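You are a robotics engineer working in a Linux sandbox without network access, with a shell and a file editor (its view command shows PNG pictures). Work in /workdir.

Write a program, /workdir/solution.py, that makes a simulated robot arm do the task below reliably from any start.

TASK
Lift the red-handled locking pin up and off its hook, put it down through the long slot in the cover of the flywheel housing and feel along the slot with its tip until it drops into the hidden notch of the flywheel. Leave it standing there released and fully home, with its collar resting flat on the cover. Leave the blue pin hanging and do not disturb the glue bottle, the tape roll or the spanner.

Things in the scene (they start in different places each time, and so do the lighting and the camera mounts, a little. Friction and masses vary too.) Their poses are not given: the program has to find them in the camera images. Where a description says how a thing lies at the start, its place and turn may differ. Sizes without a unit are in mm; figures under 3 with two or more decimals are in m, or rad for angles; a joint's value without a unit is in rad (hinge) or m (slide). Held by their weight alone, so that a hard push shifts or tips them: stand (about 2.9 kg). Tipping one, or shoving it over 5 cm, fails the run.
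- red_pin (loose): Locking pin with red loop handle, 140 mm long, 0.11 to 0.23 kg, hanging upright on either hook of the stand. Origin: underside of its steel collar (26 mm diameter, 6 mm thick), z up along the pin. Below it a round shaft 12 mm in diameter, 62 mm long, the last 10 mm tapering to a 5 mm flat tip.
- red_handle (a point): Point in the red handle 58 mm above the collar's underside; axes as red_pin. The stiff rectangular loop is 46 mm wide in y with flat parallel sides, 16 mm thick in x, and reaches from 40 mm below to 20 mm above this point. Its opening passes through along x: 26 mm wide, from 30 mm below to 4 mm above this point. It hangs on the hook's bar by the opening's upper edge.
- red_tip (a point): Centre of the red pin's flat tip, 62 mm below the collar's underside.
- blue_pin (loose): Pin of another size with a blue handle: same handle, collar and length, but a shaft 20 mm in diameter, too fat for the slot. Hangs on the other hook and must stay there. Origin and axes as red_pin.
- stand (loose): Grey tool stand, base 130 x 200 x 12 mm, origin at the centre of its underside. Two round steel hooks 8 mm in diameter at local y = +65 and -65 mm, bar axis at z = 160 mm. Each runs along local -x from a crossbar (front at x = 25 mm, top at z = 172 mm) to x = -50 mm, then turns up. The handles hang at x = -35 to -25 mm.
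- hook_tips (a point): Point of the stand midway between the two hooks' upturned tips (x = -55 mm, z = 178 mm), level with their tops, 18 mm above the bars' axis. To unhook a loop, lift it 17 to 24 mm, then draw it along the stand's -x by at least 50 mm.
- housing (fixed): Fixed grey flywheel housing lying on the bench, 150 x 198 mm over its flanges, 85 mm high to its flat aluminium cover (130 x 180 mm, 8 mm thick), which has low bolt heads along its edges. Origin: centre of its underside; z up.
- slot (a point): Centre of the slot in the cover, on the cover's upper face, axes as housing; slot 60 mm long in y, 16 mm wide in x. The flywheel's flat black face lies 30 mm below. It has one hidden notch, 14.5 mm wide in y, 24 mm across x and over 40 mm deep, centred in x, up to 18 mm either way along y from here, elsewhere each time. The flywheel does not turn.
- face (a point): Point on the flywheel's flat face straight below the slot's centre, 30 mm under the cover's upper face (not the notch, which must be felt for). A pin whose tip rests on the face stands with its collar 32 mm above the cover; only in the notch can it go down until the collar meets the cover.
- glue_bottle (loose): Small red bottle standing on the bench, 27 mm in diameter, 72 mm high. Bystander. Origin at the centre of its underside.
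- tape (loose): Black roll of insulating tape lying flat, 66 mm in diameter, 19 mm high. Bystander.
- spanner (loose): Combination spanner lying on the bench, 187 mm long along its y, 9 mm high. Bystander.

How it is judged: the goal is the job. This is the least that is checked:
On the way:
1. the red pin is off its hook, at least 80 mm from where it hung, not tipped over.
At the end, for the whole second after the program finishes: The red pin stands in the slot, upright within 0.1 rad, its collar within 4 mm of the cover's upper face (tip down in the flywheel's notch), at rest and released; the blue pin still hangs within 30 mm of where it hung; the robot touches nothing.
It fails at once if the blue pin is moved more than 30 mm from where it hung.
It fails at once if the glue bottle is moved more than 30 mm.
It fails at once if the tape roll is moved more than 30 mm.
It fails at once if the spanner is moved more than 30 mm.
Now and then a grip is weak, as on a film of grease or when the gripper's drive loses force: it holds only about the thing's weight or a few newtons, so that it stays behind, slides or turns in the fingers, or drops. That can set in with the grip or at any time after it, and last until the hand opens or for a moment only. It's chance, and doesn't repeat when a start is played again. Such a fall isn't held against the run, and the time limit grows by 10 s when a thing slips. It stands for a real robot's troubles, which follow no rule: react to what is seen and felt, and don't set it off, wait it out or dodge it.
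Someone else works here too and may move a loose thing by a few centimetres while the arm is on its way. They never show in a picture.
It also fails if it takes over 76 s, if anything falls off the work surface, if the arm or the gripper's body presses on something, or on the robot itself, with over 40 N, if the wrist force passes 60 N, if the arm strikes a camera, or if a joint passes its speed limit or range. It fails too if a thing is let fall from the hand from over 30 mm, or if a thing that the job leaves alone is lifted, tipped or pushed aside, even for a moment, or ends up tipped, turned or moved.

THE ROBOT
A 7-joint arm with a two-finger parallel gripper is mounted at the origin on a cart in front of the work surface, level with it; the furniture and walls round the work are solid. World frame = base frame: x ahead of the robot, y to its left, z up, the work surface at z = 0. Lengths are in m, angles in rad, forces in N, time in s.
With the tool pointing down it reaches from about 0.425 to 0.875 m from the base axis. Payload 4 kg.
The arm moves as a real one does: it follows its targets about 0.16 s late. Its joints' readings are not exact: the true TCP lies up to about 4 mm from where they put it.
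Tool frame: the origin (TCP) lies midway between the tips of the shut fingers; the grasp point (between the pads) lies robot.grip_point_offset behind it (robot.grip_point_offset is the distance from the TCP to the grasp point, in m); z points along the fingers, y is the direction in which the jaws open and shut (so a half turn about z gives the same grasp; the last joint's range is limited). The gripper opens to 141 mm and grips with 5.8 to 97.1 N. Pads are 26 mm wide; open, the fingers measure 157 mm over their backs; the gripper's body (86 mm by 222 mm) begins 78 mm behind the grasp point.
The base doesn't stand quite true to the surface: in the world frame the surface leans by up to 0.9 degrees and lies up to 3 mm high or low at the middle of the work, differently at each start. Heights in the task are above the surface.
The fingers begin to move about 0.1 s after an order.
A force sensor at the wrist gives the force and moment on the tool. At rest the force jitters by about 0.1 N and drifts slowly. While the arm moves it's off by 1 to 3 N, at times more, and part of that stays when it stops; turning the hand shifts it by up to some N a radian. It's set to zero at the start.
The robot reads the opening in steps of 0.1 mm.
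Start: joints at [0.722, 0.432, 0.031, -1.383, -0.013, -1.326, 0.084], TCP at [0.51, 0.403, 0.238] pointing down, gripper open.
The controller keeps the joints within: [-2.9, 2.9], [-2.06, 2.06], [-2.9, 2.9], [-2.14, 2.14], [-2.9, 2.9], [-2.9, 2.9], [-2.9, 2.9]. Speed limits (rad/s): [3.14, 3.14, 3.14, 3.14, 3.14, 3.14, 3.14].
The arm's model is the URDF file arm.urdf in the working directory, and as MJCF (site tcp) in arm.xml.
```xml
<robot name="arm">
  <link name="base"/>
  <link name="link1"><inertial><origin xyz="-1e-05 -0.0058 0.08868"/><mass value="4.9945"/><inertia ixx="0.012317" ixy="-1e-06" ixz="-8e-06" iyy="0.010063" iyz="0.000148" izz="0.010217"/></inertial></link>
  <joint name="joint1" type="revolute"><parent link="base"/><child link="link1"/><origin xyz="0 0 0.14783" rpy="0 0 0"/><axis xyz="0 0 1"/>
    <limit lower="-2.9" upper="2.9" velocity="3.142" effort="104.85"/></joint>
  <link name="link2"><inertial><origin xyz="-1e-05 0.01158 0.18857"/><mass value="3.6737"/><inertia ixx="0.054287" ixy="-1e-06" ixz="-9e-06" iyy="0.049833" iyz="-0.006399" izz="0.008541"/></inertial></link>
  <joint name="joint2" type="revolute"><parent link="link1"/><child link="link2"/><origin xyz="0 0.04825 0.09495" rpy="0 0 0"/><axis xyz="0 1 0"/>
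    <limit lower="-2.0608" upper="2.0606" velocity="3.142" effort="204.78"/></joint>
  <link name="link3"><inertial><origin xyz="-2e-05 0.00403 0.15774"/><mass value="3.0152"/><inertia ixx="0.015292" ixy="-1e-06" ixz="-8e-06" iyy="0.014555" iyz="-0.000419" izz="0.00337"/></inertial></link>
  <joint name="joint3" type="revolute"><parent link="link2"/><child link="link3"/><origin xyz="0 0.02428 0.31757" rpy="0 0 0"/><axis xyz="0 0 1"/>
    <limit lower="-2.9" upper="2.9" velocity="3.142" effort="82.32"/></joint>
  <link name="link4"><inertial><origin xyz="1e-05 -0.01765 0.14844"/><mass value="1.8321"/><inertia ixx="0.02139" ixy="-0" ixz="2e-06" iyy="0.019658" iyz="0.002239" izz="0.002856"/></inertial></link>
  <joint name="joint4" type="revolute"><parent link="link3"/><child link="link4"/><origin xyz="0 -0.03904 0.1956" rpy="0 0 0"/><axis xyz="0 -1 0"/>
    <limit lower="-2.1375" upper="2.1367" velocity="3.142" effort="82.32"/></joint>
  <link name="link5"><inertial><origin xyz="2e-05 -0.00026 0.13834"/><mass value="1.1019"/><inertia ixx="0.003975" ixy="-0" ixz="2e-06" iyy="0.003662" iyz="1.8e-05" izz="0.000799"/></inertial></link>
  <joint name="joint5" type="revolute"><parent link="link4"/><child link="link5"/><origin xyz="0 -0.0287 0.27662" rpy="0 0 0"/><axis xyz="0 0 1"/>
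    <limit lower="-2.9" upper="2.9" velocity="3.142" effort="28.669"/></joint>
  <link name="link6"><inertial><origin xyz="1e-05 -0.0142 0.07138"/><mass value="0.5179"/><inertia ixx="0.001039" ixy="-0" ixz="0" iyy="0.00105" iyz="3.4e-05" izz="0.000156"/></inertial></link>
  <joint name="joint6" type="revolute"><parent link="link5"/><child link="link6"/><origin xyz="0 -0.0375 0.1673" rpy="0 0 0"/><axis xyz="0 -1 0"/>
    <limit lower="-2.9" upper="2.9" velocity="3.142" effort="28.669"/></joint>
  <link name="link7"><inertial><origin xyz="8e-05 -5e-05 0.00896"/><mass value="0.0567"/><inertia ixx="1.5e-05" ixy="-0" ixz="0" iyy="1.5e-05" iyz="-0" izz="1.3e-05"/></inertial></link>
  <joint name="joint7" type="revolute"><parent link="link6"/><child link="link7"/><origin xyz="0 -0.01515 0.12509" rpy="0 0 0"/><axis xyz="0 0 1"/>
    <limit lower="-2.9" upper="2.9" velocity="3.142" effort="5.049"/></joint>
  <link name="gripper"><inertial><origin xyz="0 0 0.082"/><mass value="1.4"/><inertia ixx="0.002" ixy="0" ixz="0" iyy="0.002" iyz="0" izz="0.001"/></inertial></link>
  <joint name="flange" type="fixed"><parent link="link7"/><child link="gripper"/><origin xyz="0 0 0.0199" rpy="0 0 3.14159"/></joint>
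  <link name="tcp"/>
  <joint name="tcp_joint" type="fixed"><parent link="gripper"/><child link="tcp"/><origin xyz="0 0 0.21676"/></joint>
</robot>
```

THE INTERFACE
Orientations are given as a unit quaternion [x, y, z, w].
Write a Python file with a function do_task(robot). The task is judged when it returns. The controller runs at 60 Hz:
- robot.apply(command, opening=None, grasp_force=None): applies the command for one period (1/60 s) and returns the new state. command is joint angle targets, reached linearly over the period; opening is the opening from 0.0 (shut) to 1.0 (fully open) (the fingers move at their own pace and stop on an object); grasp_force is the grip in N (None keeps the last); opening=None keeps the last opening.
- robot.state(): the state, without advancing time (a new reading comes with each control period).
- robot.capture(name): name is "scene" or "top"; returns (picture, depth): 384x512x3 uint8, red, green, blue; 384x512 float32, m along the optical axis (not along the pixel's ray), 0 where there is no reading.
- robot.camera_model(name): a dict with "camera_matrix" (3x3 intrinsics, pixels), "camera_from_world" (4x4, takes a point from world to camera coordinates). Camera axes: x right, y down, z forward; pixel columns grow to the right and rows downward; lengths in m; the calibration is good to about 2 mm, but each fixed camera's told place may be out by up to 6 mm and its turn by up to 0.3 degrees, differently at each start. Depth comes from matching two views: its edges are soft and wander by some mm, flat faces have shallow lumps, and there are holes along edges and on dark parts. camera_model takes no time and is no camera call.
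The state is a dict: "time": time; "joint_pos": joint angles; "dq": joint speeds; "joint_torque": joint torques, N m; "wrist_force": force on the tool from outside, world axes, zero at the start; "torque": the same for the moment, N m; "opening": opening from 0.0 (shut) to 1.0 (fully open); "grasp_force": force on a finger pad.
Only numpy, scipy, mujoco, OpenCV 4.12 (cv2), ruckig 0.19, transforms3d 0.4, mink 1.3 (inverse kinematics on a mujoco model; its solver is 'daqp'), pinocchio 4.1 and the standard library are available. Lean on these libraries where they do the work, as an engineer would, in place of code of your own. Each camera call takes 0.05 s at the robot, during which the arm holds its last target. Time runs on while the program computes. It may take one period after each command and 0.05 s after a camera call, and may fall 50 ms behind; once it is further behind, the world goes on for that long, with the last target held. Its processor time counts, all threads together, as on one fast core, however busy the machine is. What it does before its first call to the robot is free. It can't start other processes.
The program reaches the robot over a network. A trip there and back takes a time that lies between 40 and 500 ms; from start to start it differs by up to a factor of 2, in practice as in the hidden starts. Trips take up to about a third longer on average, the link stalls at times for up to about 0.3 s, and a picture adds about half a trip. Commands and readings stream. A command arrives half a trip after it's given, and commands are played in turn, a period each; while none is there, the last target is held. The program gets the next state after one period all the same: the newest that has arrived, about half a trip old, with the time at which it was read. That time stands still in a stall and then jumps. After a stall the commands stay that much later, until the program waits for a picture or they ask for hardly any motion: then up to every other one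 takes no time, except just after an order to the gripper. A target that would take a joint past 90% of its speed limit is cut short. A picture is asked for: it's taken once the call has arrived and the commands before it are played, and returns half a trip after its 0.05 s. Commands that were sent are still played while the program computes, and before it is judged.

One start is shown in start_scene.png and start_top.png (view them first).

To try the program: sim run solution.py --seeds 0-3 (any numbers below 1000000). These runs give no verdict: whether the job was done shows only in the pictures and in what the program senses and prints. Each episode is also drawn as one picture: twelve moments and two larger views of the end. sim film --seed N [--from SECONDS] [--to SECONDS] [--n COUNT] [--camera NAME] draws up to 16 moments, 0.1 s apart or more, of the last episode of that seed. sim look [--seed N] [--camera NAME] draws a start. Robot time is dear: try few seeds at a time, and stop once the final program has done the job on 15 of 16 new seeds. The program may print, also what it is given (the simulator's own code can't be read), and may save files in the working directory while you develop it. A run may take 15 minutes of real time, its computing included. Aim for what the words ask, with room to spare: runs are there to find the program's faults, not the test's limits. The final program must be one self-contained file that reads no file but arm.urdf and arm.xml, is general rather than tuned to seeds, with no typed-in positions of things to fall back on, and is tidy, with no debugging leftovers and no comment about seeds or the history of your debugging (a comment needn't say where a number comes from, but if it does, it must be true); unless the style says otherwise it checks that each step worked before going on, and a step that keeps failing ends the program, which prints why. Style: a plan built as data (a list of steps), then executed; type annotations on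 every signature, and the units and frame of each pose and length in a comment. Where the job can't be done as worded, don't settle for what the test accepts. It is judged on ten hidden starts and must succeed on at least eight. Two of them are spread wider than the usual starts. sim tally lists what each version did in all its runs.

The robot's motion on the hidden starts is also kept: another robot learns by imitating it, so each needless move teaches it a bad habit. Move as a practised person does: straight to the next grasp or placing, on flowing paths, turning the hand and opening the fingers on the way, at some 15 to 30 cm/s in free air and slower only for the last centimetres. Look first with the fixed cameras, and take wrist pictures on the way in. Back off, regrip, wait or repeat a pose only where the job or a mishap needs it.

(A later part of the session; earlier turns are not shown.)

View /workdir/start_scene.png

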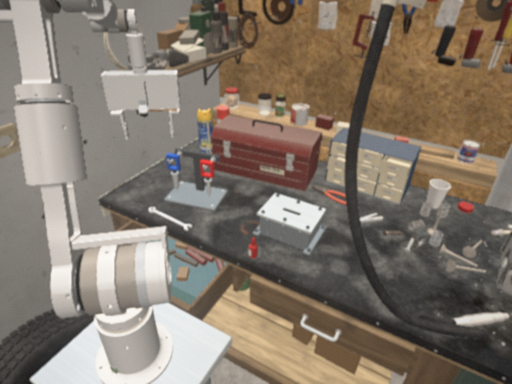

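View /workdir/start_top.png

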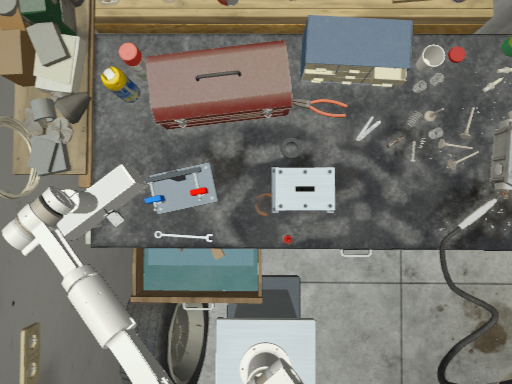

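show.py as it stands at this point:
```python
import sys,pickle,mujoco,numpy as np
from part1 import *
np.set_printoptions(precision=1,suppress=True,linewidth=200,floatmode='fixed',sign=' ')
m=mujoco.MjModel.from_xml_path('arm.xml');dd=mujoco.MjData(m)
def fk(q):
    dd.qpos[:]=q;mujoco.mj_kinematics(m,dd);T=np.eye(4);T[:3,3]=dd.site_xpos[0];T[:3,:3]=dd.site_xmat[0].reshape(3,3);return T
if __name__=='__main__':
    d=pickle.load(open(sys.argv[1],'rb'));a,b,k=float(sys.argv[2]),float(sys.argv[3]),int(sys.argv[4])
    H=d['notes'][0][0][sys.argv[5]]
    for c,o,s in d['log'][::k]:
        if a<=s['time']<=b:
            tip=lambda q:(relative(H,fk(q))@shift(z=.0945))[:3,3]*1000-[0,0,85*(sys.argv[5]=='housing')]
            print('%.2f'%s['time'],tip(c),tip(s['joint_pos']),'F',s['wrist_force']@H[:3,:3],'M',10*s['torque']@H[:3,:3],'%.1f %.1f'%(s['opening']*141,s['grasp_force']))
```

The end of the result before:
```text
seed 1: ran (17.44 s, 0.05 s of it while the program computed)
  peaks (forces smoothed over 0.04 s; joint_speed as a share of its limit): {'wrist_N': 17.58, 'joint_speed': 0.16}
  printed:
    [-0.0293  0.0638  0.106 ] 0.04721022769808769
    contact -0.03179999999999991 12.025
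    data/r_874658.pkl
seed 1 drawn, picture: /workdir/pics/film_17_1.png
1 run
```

```bash
cd /workdir; python show.py data/r_874658.pkl 0 7 6 stand; echo; python show.py data/r_874658.pkl 7 11.6 15 housing;python show.py data/r_874658.pkl 11.6 17 4 housing
```

View /workdir/pics/film_17_1.png

```text
0.40 [-77.1 173.9 147.4] [-77.1 173.8 147.4] F [ 0.3 -0.1  0.0] M [-0.2 -0.1 -0.1] 141.0 0.0
0.50 [-76.4 172.2 147.0] [-77.1 173.8 147.4] F [ 0.2 -0.2  0.2] M [-0.6  0.1 -0.0] 141.0 0.0
0.60 [-72.8 164.0 144.8] [-77.1 174.0 147.4] F [ 0.3 -0.4  0.0] M [-0.5 -0.0 -0.1] 140.0 0.0
0.69 [-65.7 147.6 140.6] [-77.1 173.9 147.4] F [-0.1  0.3 -0.3] M [ 0.1  0.2  0.1] 130.1 0.0
0.79 [-55.6 124.5 134.7] [-75.1 169.7 147.4] F [-0.5  1.1 -0.1] M [ 0.9  0.5 -0.1] 116.2 0.0
0.88 [-45.0  99.9 128.3] [-69.4 159.0 146.6] F [-0.6  0.9  0.9] M [ 0.8  0.4  0.1] 103.3 0.0
1.00 [-36.4  80.1 123.2] [-60.0 136.3 140.2] F [-0.0 -0.3  1.2] M [-0.2 -0.2  0.2] 86.6 0.0
1.10 [-31.2  68.1 120.2] [-51.0 112.6 133.3] F [-1.0 -0.1 -0.4] M [-0.5  0.0 -0.2] 80.8 0.0
1.20 [-29.4  64.0 119.1] [-41.7  89.7 127.7] F [ 0.2 -0.4 -0.7] M [-0.7 -0.2 -0.1] 80.1 0.0
1.30 [-29.3  63.7 119.0] [-33.4  68.0 123.6] F [ 0.2 -2.0  0.6] M [-2.0 -0.7 -0.3] 80.0 0.0
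1.40 [-29.3  63.7 119.0] [-30.2  61.8 121.2] F [ 0.4 -1.5 -0.1] M [-1.4 -0.3 -0.1] 80.0 0.0
1.90 [-29.3  63.7 119.0] [-28.9  65.9 119.0] F [ 0.0 -0.5 -0.0] M [-0.5 -0.1 -0.1] 80.0 0.0
2.00 [-29.3  63.7 116.3] [-29.0  66.3 119.0] F [-0.1 -0.4  0.0] M [-0.5  0.1 -0.0] 80.0 0.0
2.09 [-29.3  63.8 105.9] [-29.0  66.4 118.9] F [-0.0  0.1 -0.1] M [ 0.1  0.1  0.1] 80.0 0.0
2.20 [-29.2  63.9  91.2] [-28.9  65.0 118.3] F [ 0.1 -0.3  0.2] M [-0.4  0.1 -0.1] 80.0 0.0
2.29 [-29.2  64.0  76.2] [-27.9  64.6 113.3] F [ 0.9 -0.3  1.7] M [-0.4 -0.3  0.1] 80.0 0.0
2.39 [-29.1  64.1  61.2] [-28.1  64.6 100.7] F [ 0.4 -0.2  0.9] M [-0.5 -0.1  0.2] 80.0 0.0
2.50 [-29.1  64.2  48.9] [-28.8  64.5  84.5] F [ 0.5 -0.1  0.1] M [-0.6  0.0 -0.2] 80.0 0.0
2.59 [-29.1  64.2  44.3] [-29.1  64.3  70.6] F [ 0.4  0.2 -0.1] M [-0.4 -0.2 -0.1] 80.0 0.0
2.69 [-29.1  64.2  44.0] [-29.4  64.3  56.8] F [-0.1 -0.6 -0.3] M [-0.4 -0.2  0.0] 80.0 0.0
2.80 [-29.1  64.2  44.0] [-29.7  64.3  47.8] F [-0.2 -0.3 -0.4] M [-0.3 -0.1 -0.1] 80.0 0.0
2.89 [-29.1  64.2  44.0] [-29.3  64.3  45.2] F [-0.1 -0.3 -0.1] M [-0.5 -0.1 -0.1] 80.0 0.0
3.00 [-29.1  64.2  44.0] [-28.9  64.3  44.6] F [-0.3 -0.1  0.1] M [-0.3 -0.2 -0.0] 78.9 0.0
3.10 [-29.1  64.2  44.0] [-28.8  64.0  44.4] F [-0.2 -0.3  0.2] M [-0.5 -0.1  0.1] 67.9 0.0
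3.20 [-29.1  64.2  44.0] [-28.9  64.0  44.3] F [ 0.1 -0.2  0.1] M [-0.6 -0.1  0.1] 54.1 0.0
3.28 [-29.1  64.2  44.0] [-29.1  63.8  44.3] F [-0.3  0.1  0.5] M [ 0.2  0.6  0.1] 46.0 40.0
3.40 [-29.1  64.2  44.0] [-29.1  63.9  44.3] F [-0.2 -0.2  0.6] M [-0.2 -0.0  0.2] 46.0 40.0
3.49 [-29.1  64.2  44.0] [-29.1  63.8  44.3] F [-0.2 -0.2  0.4] M [-0.1  0.0  0.1] 46.0 40.0
3.58 [-29.1  64.2  44.0] [-29.1  63.9  44.3] F [-0.3 -0.2  0.3] M [-0.3  0.0 -0.0] 46.0 40.0
3.70 [-29.1  64.2  44.0] [-29.1  63.9  44.3] F [-0.2 -0.3  0.4] M [-0.5  0.0 -0.0] 46.0 40.0
3.98 [-29.1  64.2  44.1] [-29.1  63.8  44.2] F [-0.3  0.0  2.3] M [-0.1  0.5 -0.1] 46.0 40.0
4.09 [-29.1  64.2  46.8] [-29.1  63.8  44.2] F [-0.4  0.0  2.4] M [-0.1  0.6 -0.2] 46.0 40.0
4.19 [-29.1  64.1  54.8] [-29.1  63.9  44.2] F [-0.5 -0.1  2.4] M [-0.1  0.5  0.1] 46.0 40.0
4.28 [-29.1  64.1  62.5] [-29.1  63.8  44.2] F [-0.0  0.0  2.2] M [-0.0 -0.2  0.1] 46.0 40.0
4.39 [-29.1  64.1  64.5] [-32.1  63.2  46.2] F [-0.4 -0.3 -2.7] M [-0.1  0.1 -0.2] 46.0 40.0
4.49 [-29.1  64.1  64.5] [-32.8  62.7  54.2] F [ 0.2 -0.0 -0.9] M [-0.5 -0.3  0.1] 46.0 40.0
4.58 [-29.1  64.1  64.5] [-29.9  63.3  59.6] F [ 0.6 -0.6 -0.6] M [-0.5 -0.2  0.1] 46.0 40.0
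4.69 [-29.1  64.1  64.5] [-28.5  63.5  62.6] F [-0.1 -0.6 -1.6] M [-0.4 -0.1 -0.2] 46.0 40.0
4.99 [-29.5  64.1  64.5] [-29.2  63.7  64.2] F [-0.2 -0.5 -1.6] M [-0.5  0.1 -0.1] 46.0 40.0
5.09 [-34.4  64.1  64.5] [-29.1  63.7  64.4] F [-0.1 -0.3 -1.5] M [-0.4 -0.1 -0.1] 46.0 40.0
5.19 [-45.4  64.1  64.5] [-29.0  63.7  64.9] F [ 0.0 -0.4 -1.9] M [-0.5 -0.2  0.0] 46.0 40.0
5.28 [-57.4  64.1  64.4] [-30.5  63.7  66.4] F [ 0.5 -0.5 -1.4] M [-0.4 -1.0  0.0] 46.0 40.0
5.38 [-69.4  64.1  64.4] [-38.0  63.2  66.0] F [-0.1 -0.6 -2.5] M [-0.6 -0.3 -0.0] 46.0 40.0
5.49 [-79.9  64.1  64.4] [-50.6  63.2  65.5] F [ 0.4 -0.4 -1.8] M [-0.4 -0.3  0.0] 46.0 40.0
5.58 [-84.0  64.1  65.4] [-61.4  63.8  65.4] F [ 0.4 -0.4 -1.9] M [-0.6  0.0  0.1] 46.0 40.0
5.69 [-84.2  64.0  72.8] [-74.4  64.0  65.6] F [-0.3 -0.4 -2.1] M [-0.1 -0.2  0.1] 46.0 40.0
5.78 [-84.2  63.9  88.3] [-81.7  63.7  65.8] F [-0.4 -0.3 -2.5] M [-0.1  0.6 -0.0] 46.0 40.0
5.89 [-84.3  63.8 106.0] [-82.7  64.1  69.9] F [ 0.0 -0.2 -2.3] M [-0.6 -0.3 -0.0] 46.0 40.0
5.99 [-84.3  63.7 119.2] [-86.4  63.3  79.3] F [-1.2 -0.6 -3.0] M [-0.5  0.0 -0.1] 46.0 40.0
6.09 [-85.0  60.9 124.0] [-86.6  63.0  95.4] F [ 0.3  0.1 -1.4] M [-0.2 -0.4 -0.0] 46.0 40.0
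6.19 [-87.6  50.2 124.0] [-85.4  63.1 110.5] F [ 0.3  0.3 -0.7] M [-0.6 -0.0  0.0] 46.0 40.0
6.28 [-92.4  30.9 123.5] [-85.0  63.0 119.0] F [-0.1  0.8 -0.8] M [ 0.9  0.2  0.1] 46.0 40.0
6.39 [-98.8   5.0 122.9] [-84.4  56.6 123.4] F [ 0.0  1.7 -1.3] M [ 1.2  0.1 -0.1] 46.0 40.0
6.48 [-105.5  -22.2  122.2] [-87.4  42.8 125.0] F [ 0.5  0.8 -1.9] M [ 1.3 -0.6 -0.0] 46.0 40.0
6.58 [-112.2  -49.3  121.5] [-93.8  20.3 124.4] F [-0.4  0.5 -1.1] M [ 0.4 -0.3  0.0] 46.0 40.0
6.68 [-118.9  -76.5  120.8] [-100.0   -5.5  123.9] F [-1.3 -0.7 -1.7] M [-0.2  0.0  0.0] 46.0 40.0
6.78 [-125.6 -103.7  120.1] [-106.5  -32.5  123.3] F [-0.8  0.6 -2.2] M [-0.5 -0.1 -0.1] 46.0 40.0
6.88 [-132.3 -130.9  119.4] [-113.2  -59.7  122.7] F [ 0.4 -0.4 -2.0] M [-0.3  0.1  0.1] 46.0 40.0
6.99 [-139.0 -158.0  118.7] [-120.4  -89.2  121.9] F [-0.1 -0.4 -1.9] M [-0.3 -0.0 -0.1] 46.0 40.0

7.18 [ 23.7  76.7  32.4] [  43.4  147.6   35.6] F [-0.7  0.5 -2.4] M [-0.4 -0.1  0.1] 46.0 40.0
7.44 [  6.9  11.2  30.7] [ 24.3  77.8  34.5] F [ 0.2  0.2 -1.0] M [-0.3 -0.1 -0.1] 46.0 40.0
7.69 [ -0.0 -15.9  27.0] [  4.5  12.4  33.1] F [-0.5 -1.2 -1.5] M [-0.3 -0.3  0.1] 46.0 40.0
7.93 [ -0.0 -16.1   8.5] [ -3.4 -15.9  28.3] F [-2.7 -0.7 -0.0] M [-0.2  3.2  0.2] 46.0 40.0
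8.18 [ -0.0 -16.1   8.0] [  3.0 -11.3  11.5] F [ 1.2  2.1 -2.5] M [ 2.7 -1.4 -0.0] 46.0 40.0
8.82 [ -0.0 -16.0   6.6] [ -0.5 -16.9   8.1] F [-0.2 -0.4 -1.6] M [-0.4 -0.1  0.1] 46.0 40.0
9.07 [ -0.0 -16.0   3.6] [ -0.1 -16.2   6.5] F [-0.0 -0.3 -1.7] M [-0.4 -0.2  0.1] 46.0 40.0
9.32 [ -0.0 -16.0   0.6] [ -0.0 -16.0   3.6] F [-0.0 -0.1 -1.7] M [-0.6 -0.3  0.1] 46.0 40.0
9.57 [  0.0 -16.0  -2.4] [  0.0 -16.0   0.5] F [ 0.1 -0.1 -1.3] M [-0.3 -0.0 -0.1] 46.0 40.0
9.82 [  0.0 -16.0  -5.4] [  0.0 -15.9  -2.4] F [-0.0 -0.3 -1.3] M [-0.4  0.0 -0.1] 46.0 40.0
10.07 [  0.0 -15.9  -8.4] [  0.0 -15.9  -5.3] F [ 0.1 -0.4 -1.7] M [-0.6 -0.1  0.1] 46.0 40.0
10.32 [  0.0 -15.9 -11.4] [  0.2 -16.0  -8.3] F [ 0.3 -0.7 -1.4] M [-0.4 -0.3  0.1] 46.0 40.0
10.57 [  0.0 -15.9 -14.4] [  0.3 -15.9 -11.3] F [ 0.2 -0.2 -1.7] M [-0.4 -0.6 -0.1] 46.0 40.0
10.82 [  0.0 -15.9 -17.4] [  0.3 -16.0 -14.3] F [ 0.1 -0.1 -1.5] M [-0.5 -0.6  0.1] 46.0 40.0
11.07 [  0.1 -15.9 -20.4] [  0.3 -15.9 -17.3] F [ 0.1 -0.3 -1.4] M [-0.4 -0.5  0.0] 46.0 40.0
11.32 [  0.1 -15.8 -23.4] [  0.3 -16.0 -20.3] F [ 0.2 -0.3 -1.6] M [-0.4 -0.4 -0.1] 46.0 40.0
11.57 [  0.1 -15.8 -26.4] [  0.2 -15.9 -23.3] F [ 0.1 -0.5 -1.6] M [-0.4 -0.5  0.1] 46.0 40.0
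11.64 [  0.1 -15.8 -27.2] [  0.2 -15.9 -24.1] F [ 0.1 -0.6 -1.6] M [-0.5 -0.4 -0.2] 46.0 40.0
11.71 [  0.1 -15.8 -28.0] [  0.2 -15.8 -24.9] F [ 0.0 -0.6 -1.7] M [-0.4 -0.5 -0.1] 46.0 40.0
11.78 [  0.1 -15.8 -28.8] [  0.2 -15.8 -25.8] F [ 0.2 -0.3 -1.7] M [-0.4 -0.4 -0.1] 46.0 40.0
11.84 [  0.1 -15.8 -29.6] [  0.2 -15.8 -26.6] F [-0.1 -0.6 -1.3] M [-0.5 -0.3 -0.1] 46.0 40.0
11.91 [  0.1 -15.8 -30.4] [  0.2 -15.8 -27.3] F [ 0.1 -0.3 -1.4] M [-0.4 -0.5 -0.0] 46.0 40.0
11.97 [  0.1 -15.8 -31.2] [  0.2 -15.9 -28.0] F [ 0.2 -0.8 -0.9] M [-0.3 -0.5  0.2] 46.0 40.0
12.03 [  0.1 -15.8 -31.8] [  0.2 -15.9 -28.2] F [ 0.1 -0.5  3.4] M [ 0.3 -0.4  0.0] 46.0 40.0
12.10 [  0.1 -15.8 -31.8] [  0.2 -15.9 -28.3] F [-0.3 -0.2  6.8] M [ 0.8  0.7 -0.2] 46.0 40.0
12.17 [  0.1 -15.8 -31.8] [  0.5 -15.9 -28.4] F [-0.9  0.1 10.4] M [ 1.9  3.0 -0.1] 46.0 40.0
12.24 [  0.1 -15.8 -31.8] [  0.7 -15.9 -28.5] F [-1.4  0.2 12.8] M [ 2.2  4.8  0.1] 46.0 40.0
12.31 [  0.1 -15.8 -31.8] [  0.8 -15.9 -28.6] F [-1.5  0.4 13.3] M [ 2.4  5.3  0.0] 46.0 40.0
12.38 [  0.1 -15.8 -31.8] [  0.8 -15.9 -28.6] F [-1.7  0.4 13.6] M [ 3.1  5.4 -0.2] 46.0 40.0
12.44 [  0.1 -15.8 -31.8] [  0.8 -15.9 -28.6] F [-1.6  0.4 13.9] M [ 2.9  5.6 -0.0] 46.0 40.0
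12.51 [  0.1 -15.8 -31.8] [  0.8 -15.9 -28.6] F [-1.7  0.5 13.9] M [ 3.1  5.7 -0.1] 46.0 40.0
12.57 [  0.1 -15.8 -31.8] [  0.8 -15.9 -28.6] F [-1.7  0.5 14.0] M [ 3.0  5.6  0.0] 46.0 40.0
12.64 [  0.1 -15.6 -31.7] [  0.8 -15.9 -28.6] F [-1.8  0.5 13.9] M [ 3.1  5.7 -0.0] 46.0 40.0
12.71 [  0.1 -14.8 -31.5] [  0.8 -15.9 -28.6] F [-1.7  0.4 14.1] M [ 3.3  5.7 -0.1] 46.0 40.0
12.76 [  0.1 -14.0 -31.2] [  0.8 -15.9 -28.6] F [-1.7  0.6 13.9] M [ 3.3  5.7  0.0] 46.0 40.0
12.83 [  0.1 -13.2 -30.9] [  0.8 -15.9 -28.6] F [-1.6  0.4 14.3] M [ 3.0  5.4 -0.1] 46.0 40.0
12.91 [  0.1 -12.4 -30.6] [  0.7 -15.9 -28.6] F [-1.4  0.0 15.0] M [ 1.6  5.3 -0.1] 46.0 40.0
12.97 [  0.1 -11.6 -30.4] [  0.7 -15.9 -28.7] F [-1.2 -0.2 15.8] M [ 0.8  4.6  0.1] 46.0 40.0
13.04 [  0.1 -10.8 -30.1] [  0.6 -15.9 -28.7] F [-1.1 -0.1 16.9] M [ 0.9  3.8 -0.1] 46.0 40.0
13.11 [  0.1 -10.0 -29.8] [  0.6 -15.9 -28.7] F [-1.0 -0.4 17.5] M [-0.4  3.5  0.0] 46.0 40.0
13.18 [  0.1  -9.2 -29.6] [  0.5 -15.9 -28.7] F [-0.9 -0.4 18.0] M [-0.4  3.2 -0.2] 46.0 40.0
13.24 [  0.1  -8.4 -29.3] [  0.4 -15.8 -28.7] F [-0.4 -0.9 16.3] M [-1.4  1.8 -0.1] 46.0 40.0
13.31 [  0.1  -7.6 -29.0] [  0.3 -15.8 -28.7] F [-0.1 -1.4 15.0] M [-3.7  1.2 -0.0] 46.0 40.0
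13.38 [  0.1  -6.8 -28.7] [  0.4 -15.7 -28.6] F [-0.3 -1.8 14.1] M [-5.5  1.7 -0.0] 46.0 40.0
13.44 [  0.1  -6.0 -28.5] [  0.4 -15.7 -28.6] F [-0.6 -1.8 13.0] M [-4.7  1.2  0.2] 46.0 40.0
13.49 [  0.1  -5.2 -28.2] [  0.4 -15.7 -28.6] F [-0.4 -1.9 12.4] M [-5.4  1.4  0.1] 46.0 40.0
13.56 [  0.1  -4.4 -27.9] [  0.4 -15.7 -28.5] F [-0.4 -1.9 11.5] M [-5.2  1.5 -0.0] 46.0 40.0
13.64 [  0.1  -3.6 -27.7] [  0.0 -15.6 -28.4] F [ 0.8 -2.6  8.9] M [-7.0 -2.6 -0.1] 46.0 40.0
13.71 [  0.1  -2.8 -27.4] [  0.0 -14.9 -28.4] F [ 0.8 -2.5  8.0] M [-6.6 -2.8  0.1] 46.0 40.0
13.78 [  0.1  -2.0 -27.2] [  0.2 -13.3 -28.5] F [ 0.4 -2.3  7.4] M [-5.9 -0.7 -0.0] 46.0 40.0
13.83 [  0.1  -1.2 -27.1] [  0.4 -11.5 -28.7] F [ 0.1 -2.7  4.7] M [-5.1  0.7 -0.2] 46.0 40.0
13.91 [  0.1  -0.4 -27.1] [ -0.0  -4.9 -30.8] F [ 0.4  0.7 -3.5] M [ 1.3 -1.5 -0.0] 46.0 40.0
13.97 [  0.1   0.4 -27.2] [  0.6  -1.5 -30.6] F [-0.3 -0.3 -1.5] M [-5.0  0.7 -0.1] 46.0 40.0
14.03 [  0.1   1.2 -27.3] [  1.8  -1.1 -29.6] F [ 0.9 -1.2  0.0] M [-2.0 -1.0  0.2] 46.0 40.0
14.10 [  0.1   2.0 -27.4] [  0.7  -1.2 -29.0] F [ 0.1 -0.5 -1.4] M [-1.4 -0.4 -0.1] 46.0 40.0
14.17 [  0.1   2.8 -27.6] [ -0.1  -1.4 -28.6] F [ 1.1 -0.5 -1.5] M [-0.4 -3.0  0.1] 46.0 40.0
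14.23 [  0.1   3.6 -27.7] [ -0.2  -1.4 -28.1] F [ 1.6 -0.8 -1.6] M [-1.1 -4.8 -0.1] 46.0 40.0
14.31 [  0.1   4.4 -27.8] [ -0.2  -0.6 -27.7] F [ 1.6 -0.8 -1.6] M [-1.2 -4.9 -0.2] 46.0 40.0
14.38 [  0.1   5.2 -27.9] [ -0.2   0.7 -27.6] F [ 1.2 -0.7 -1.4] M [-1.3 -4.3 -0.1] 46.0 40.0
14.44 [  0.1   6.0 -28.1] [ -0.1   2.3 -27.6] F [ 1.0 -0.4 -2.1] M [-1.1 -3.8 -0.0] 46.0 40.0
14.51 [  0.1   6.8 -28.2] [ -0.1   4.2 -27.8] F [ 0.8 -0.2 -2.0] M [-0.8 -2.5  0.0] 46.0 40.0
14.57 [  0.1   7.6 -28.3] [  0.1   6.2 -27.8] F [ 0.2  0.0 -0.8] M [-0.9 -0.2 -0.0] 46.0 40.0
14.64 [  0.1   8.4 -28.4] [  0.1   7.2 -27.8] F [ 0.4 -0.4 -0.1] M [-0.8 -0.8 -0.2] 46.0 40.0
14.70 [  0.1   9.2 -28.5] [  0.0   7.3 -27.8] F [ 0.7 -0.9 -0.0] M [-1.7 -1.2  0.1] 46.0 40.0
14.77 [  0.1  10.0 -28.6] [  0.0   7.4 -27.8] F [ 0.6 -0.8  0.5] M [-1.9 -1.3  0.0] 46.0 40.0
14.84 [  0.1  10.8 -28.6] [  0.0   7.5 -27.9] F [ 0.7 -0.9  1.3] M [-2.2 -1.6 -0.2] 46.0 40.0
14.91 [  0.1  11.6 -28.7] [ -0.0   7.5 -27.9] F [ 0.7 -1.0  1.7] M [-2.5 -2.4 -0.1] 46.0 40.0
14.97 [  0.1  12.4 -28.7] [ -0.1   7.5 -27.9] F [ 1.1 -1.1  2.2] M [-2.7 -3.3 -0.1] 46.0 40.0
15.04 [  0.1  13.2 -28.7] [ -0.1   7.5 -27.9] F [ 1.5 -1.3  2.4] M [-3.1 -4.4 -0.1] 46.0 40.0
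15.11 [  0.1  14.0 -28.7] [ -0.2   7.7 -27.9] F [ 1.2 -3.2  2.6] M [-5.6 -4.9 -0.1] 46.0 40.0
15.16 [  0.1  14.8 -28.6] [ -0.1   8.9 -28.0] F [ 1.1 -1.2  3.7] M [-3.5 -3.5 -0.1] 46.0 40.0
15.24 [  0.1  15.6 -28.6] [ -0.1  10.5 -28.0] F [ 1.1 -1.8  4.1] M [-4.5 -2.9 -0.1] 46.0 40.0
15.31 [  0.1  16.4 -28.5] [ -0.0  11.8 -28.0] F [ 0.8 -1.4  4.7] M [-4.5 -2.5  0.0] 46.0 40.0
15.38 [  0.1  17.2 -28.4] [ -0.0  13.0 -28.0] F [ 0.9 -2.3  5.3] M [-5.1 -2.2 -0.0] 46.0 40.0
15.44 [  0.1  18.0 -28.3] [  0.0  13.9 -28.0] F [ 0.6 -2.0  5.8] M [-4.8 -1.6  0.0] 46.0 40.0
15.51 [  0.1  18.8 -28.2] [  0.0  14.9 -28.0] F [ 0.7 -1.7  5.4] M [-4.6 -1.6 -0.1] 46.0 40.0
15.53 [  0.1  19.6 -28.1] [ -0.0  15.2 -28.0] F [ 0.5 -1.7  5.1] M [-4.6 -1.6 -0.0] 46.0 40.0
15.64 [  0.1  20.4 -28.0] [ -0.0  16.6 -27.9] F [ 0.3 -1.8  4.5] M [-4.3 -1.9 -0.1] 46.0 40.0
15.71 [  0.1  20.4 -28.0] [ -0.0  17.4 -27.9] F [ 0.3 -1.5  4.6] M [-4.3 -1.9 -0.1] 46.0 40.0
15.78 [  0.1  20.4 -28.0] [ -0.0  18.0 -27.9] F [ 0.6 -1.7  4.4] M [-4.4 -1.8 -0.2] 46.0 40.0
15.83 [  0.1  20.4 -28.0] [ -0.0  18.7 -27.9] F [ 0.5 -1.7  4.8] M [-4.4 -1.6 -0.1] 46.0 40.0
15.90 [  0.1  20.4 -28.0] [ -0.0  19.5 -27.9] F [ 0.4 -1.5  4.8] M [-4.3 -1.5 -0.2] 46.0 40.0
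15.97 [  0.1  20.4 -28.0] [ -0.0  19.9 -27.9] F [ 0.3 -1.7  4.9] M [-4.7 -1.4  0.1] 46.0 40.0
16.03 [  0.1  20.4 -28.0] [ -0.0  20.1 -27.9] F [ 0.0 -1.6  5.0] M [-4.7 -1.6  0.0] 46.0 40.0
```

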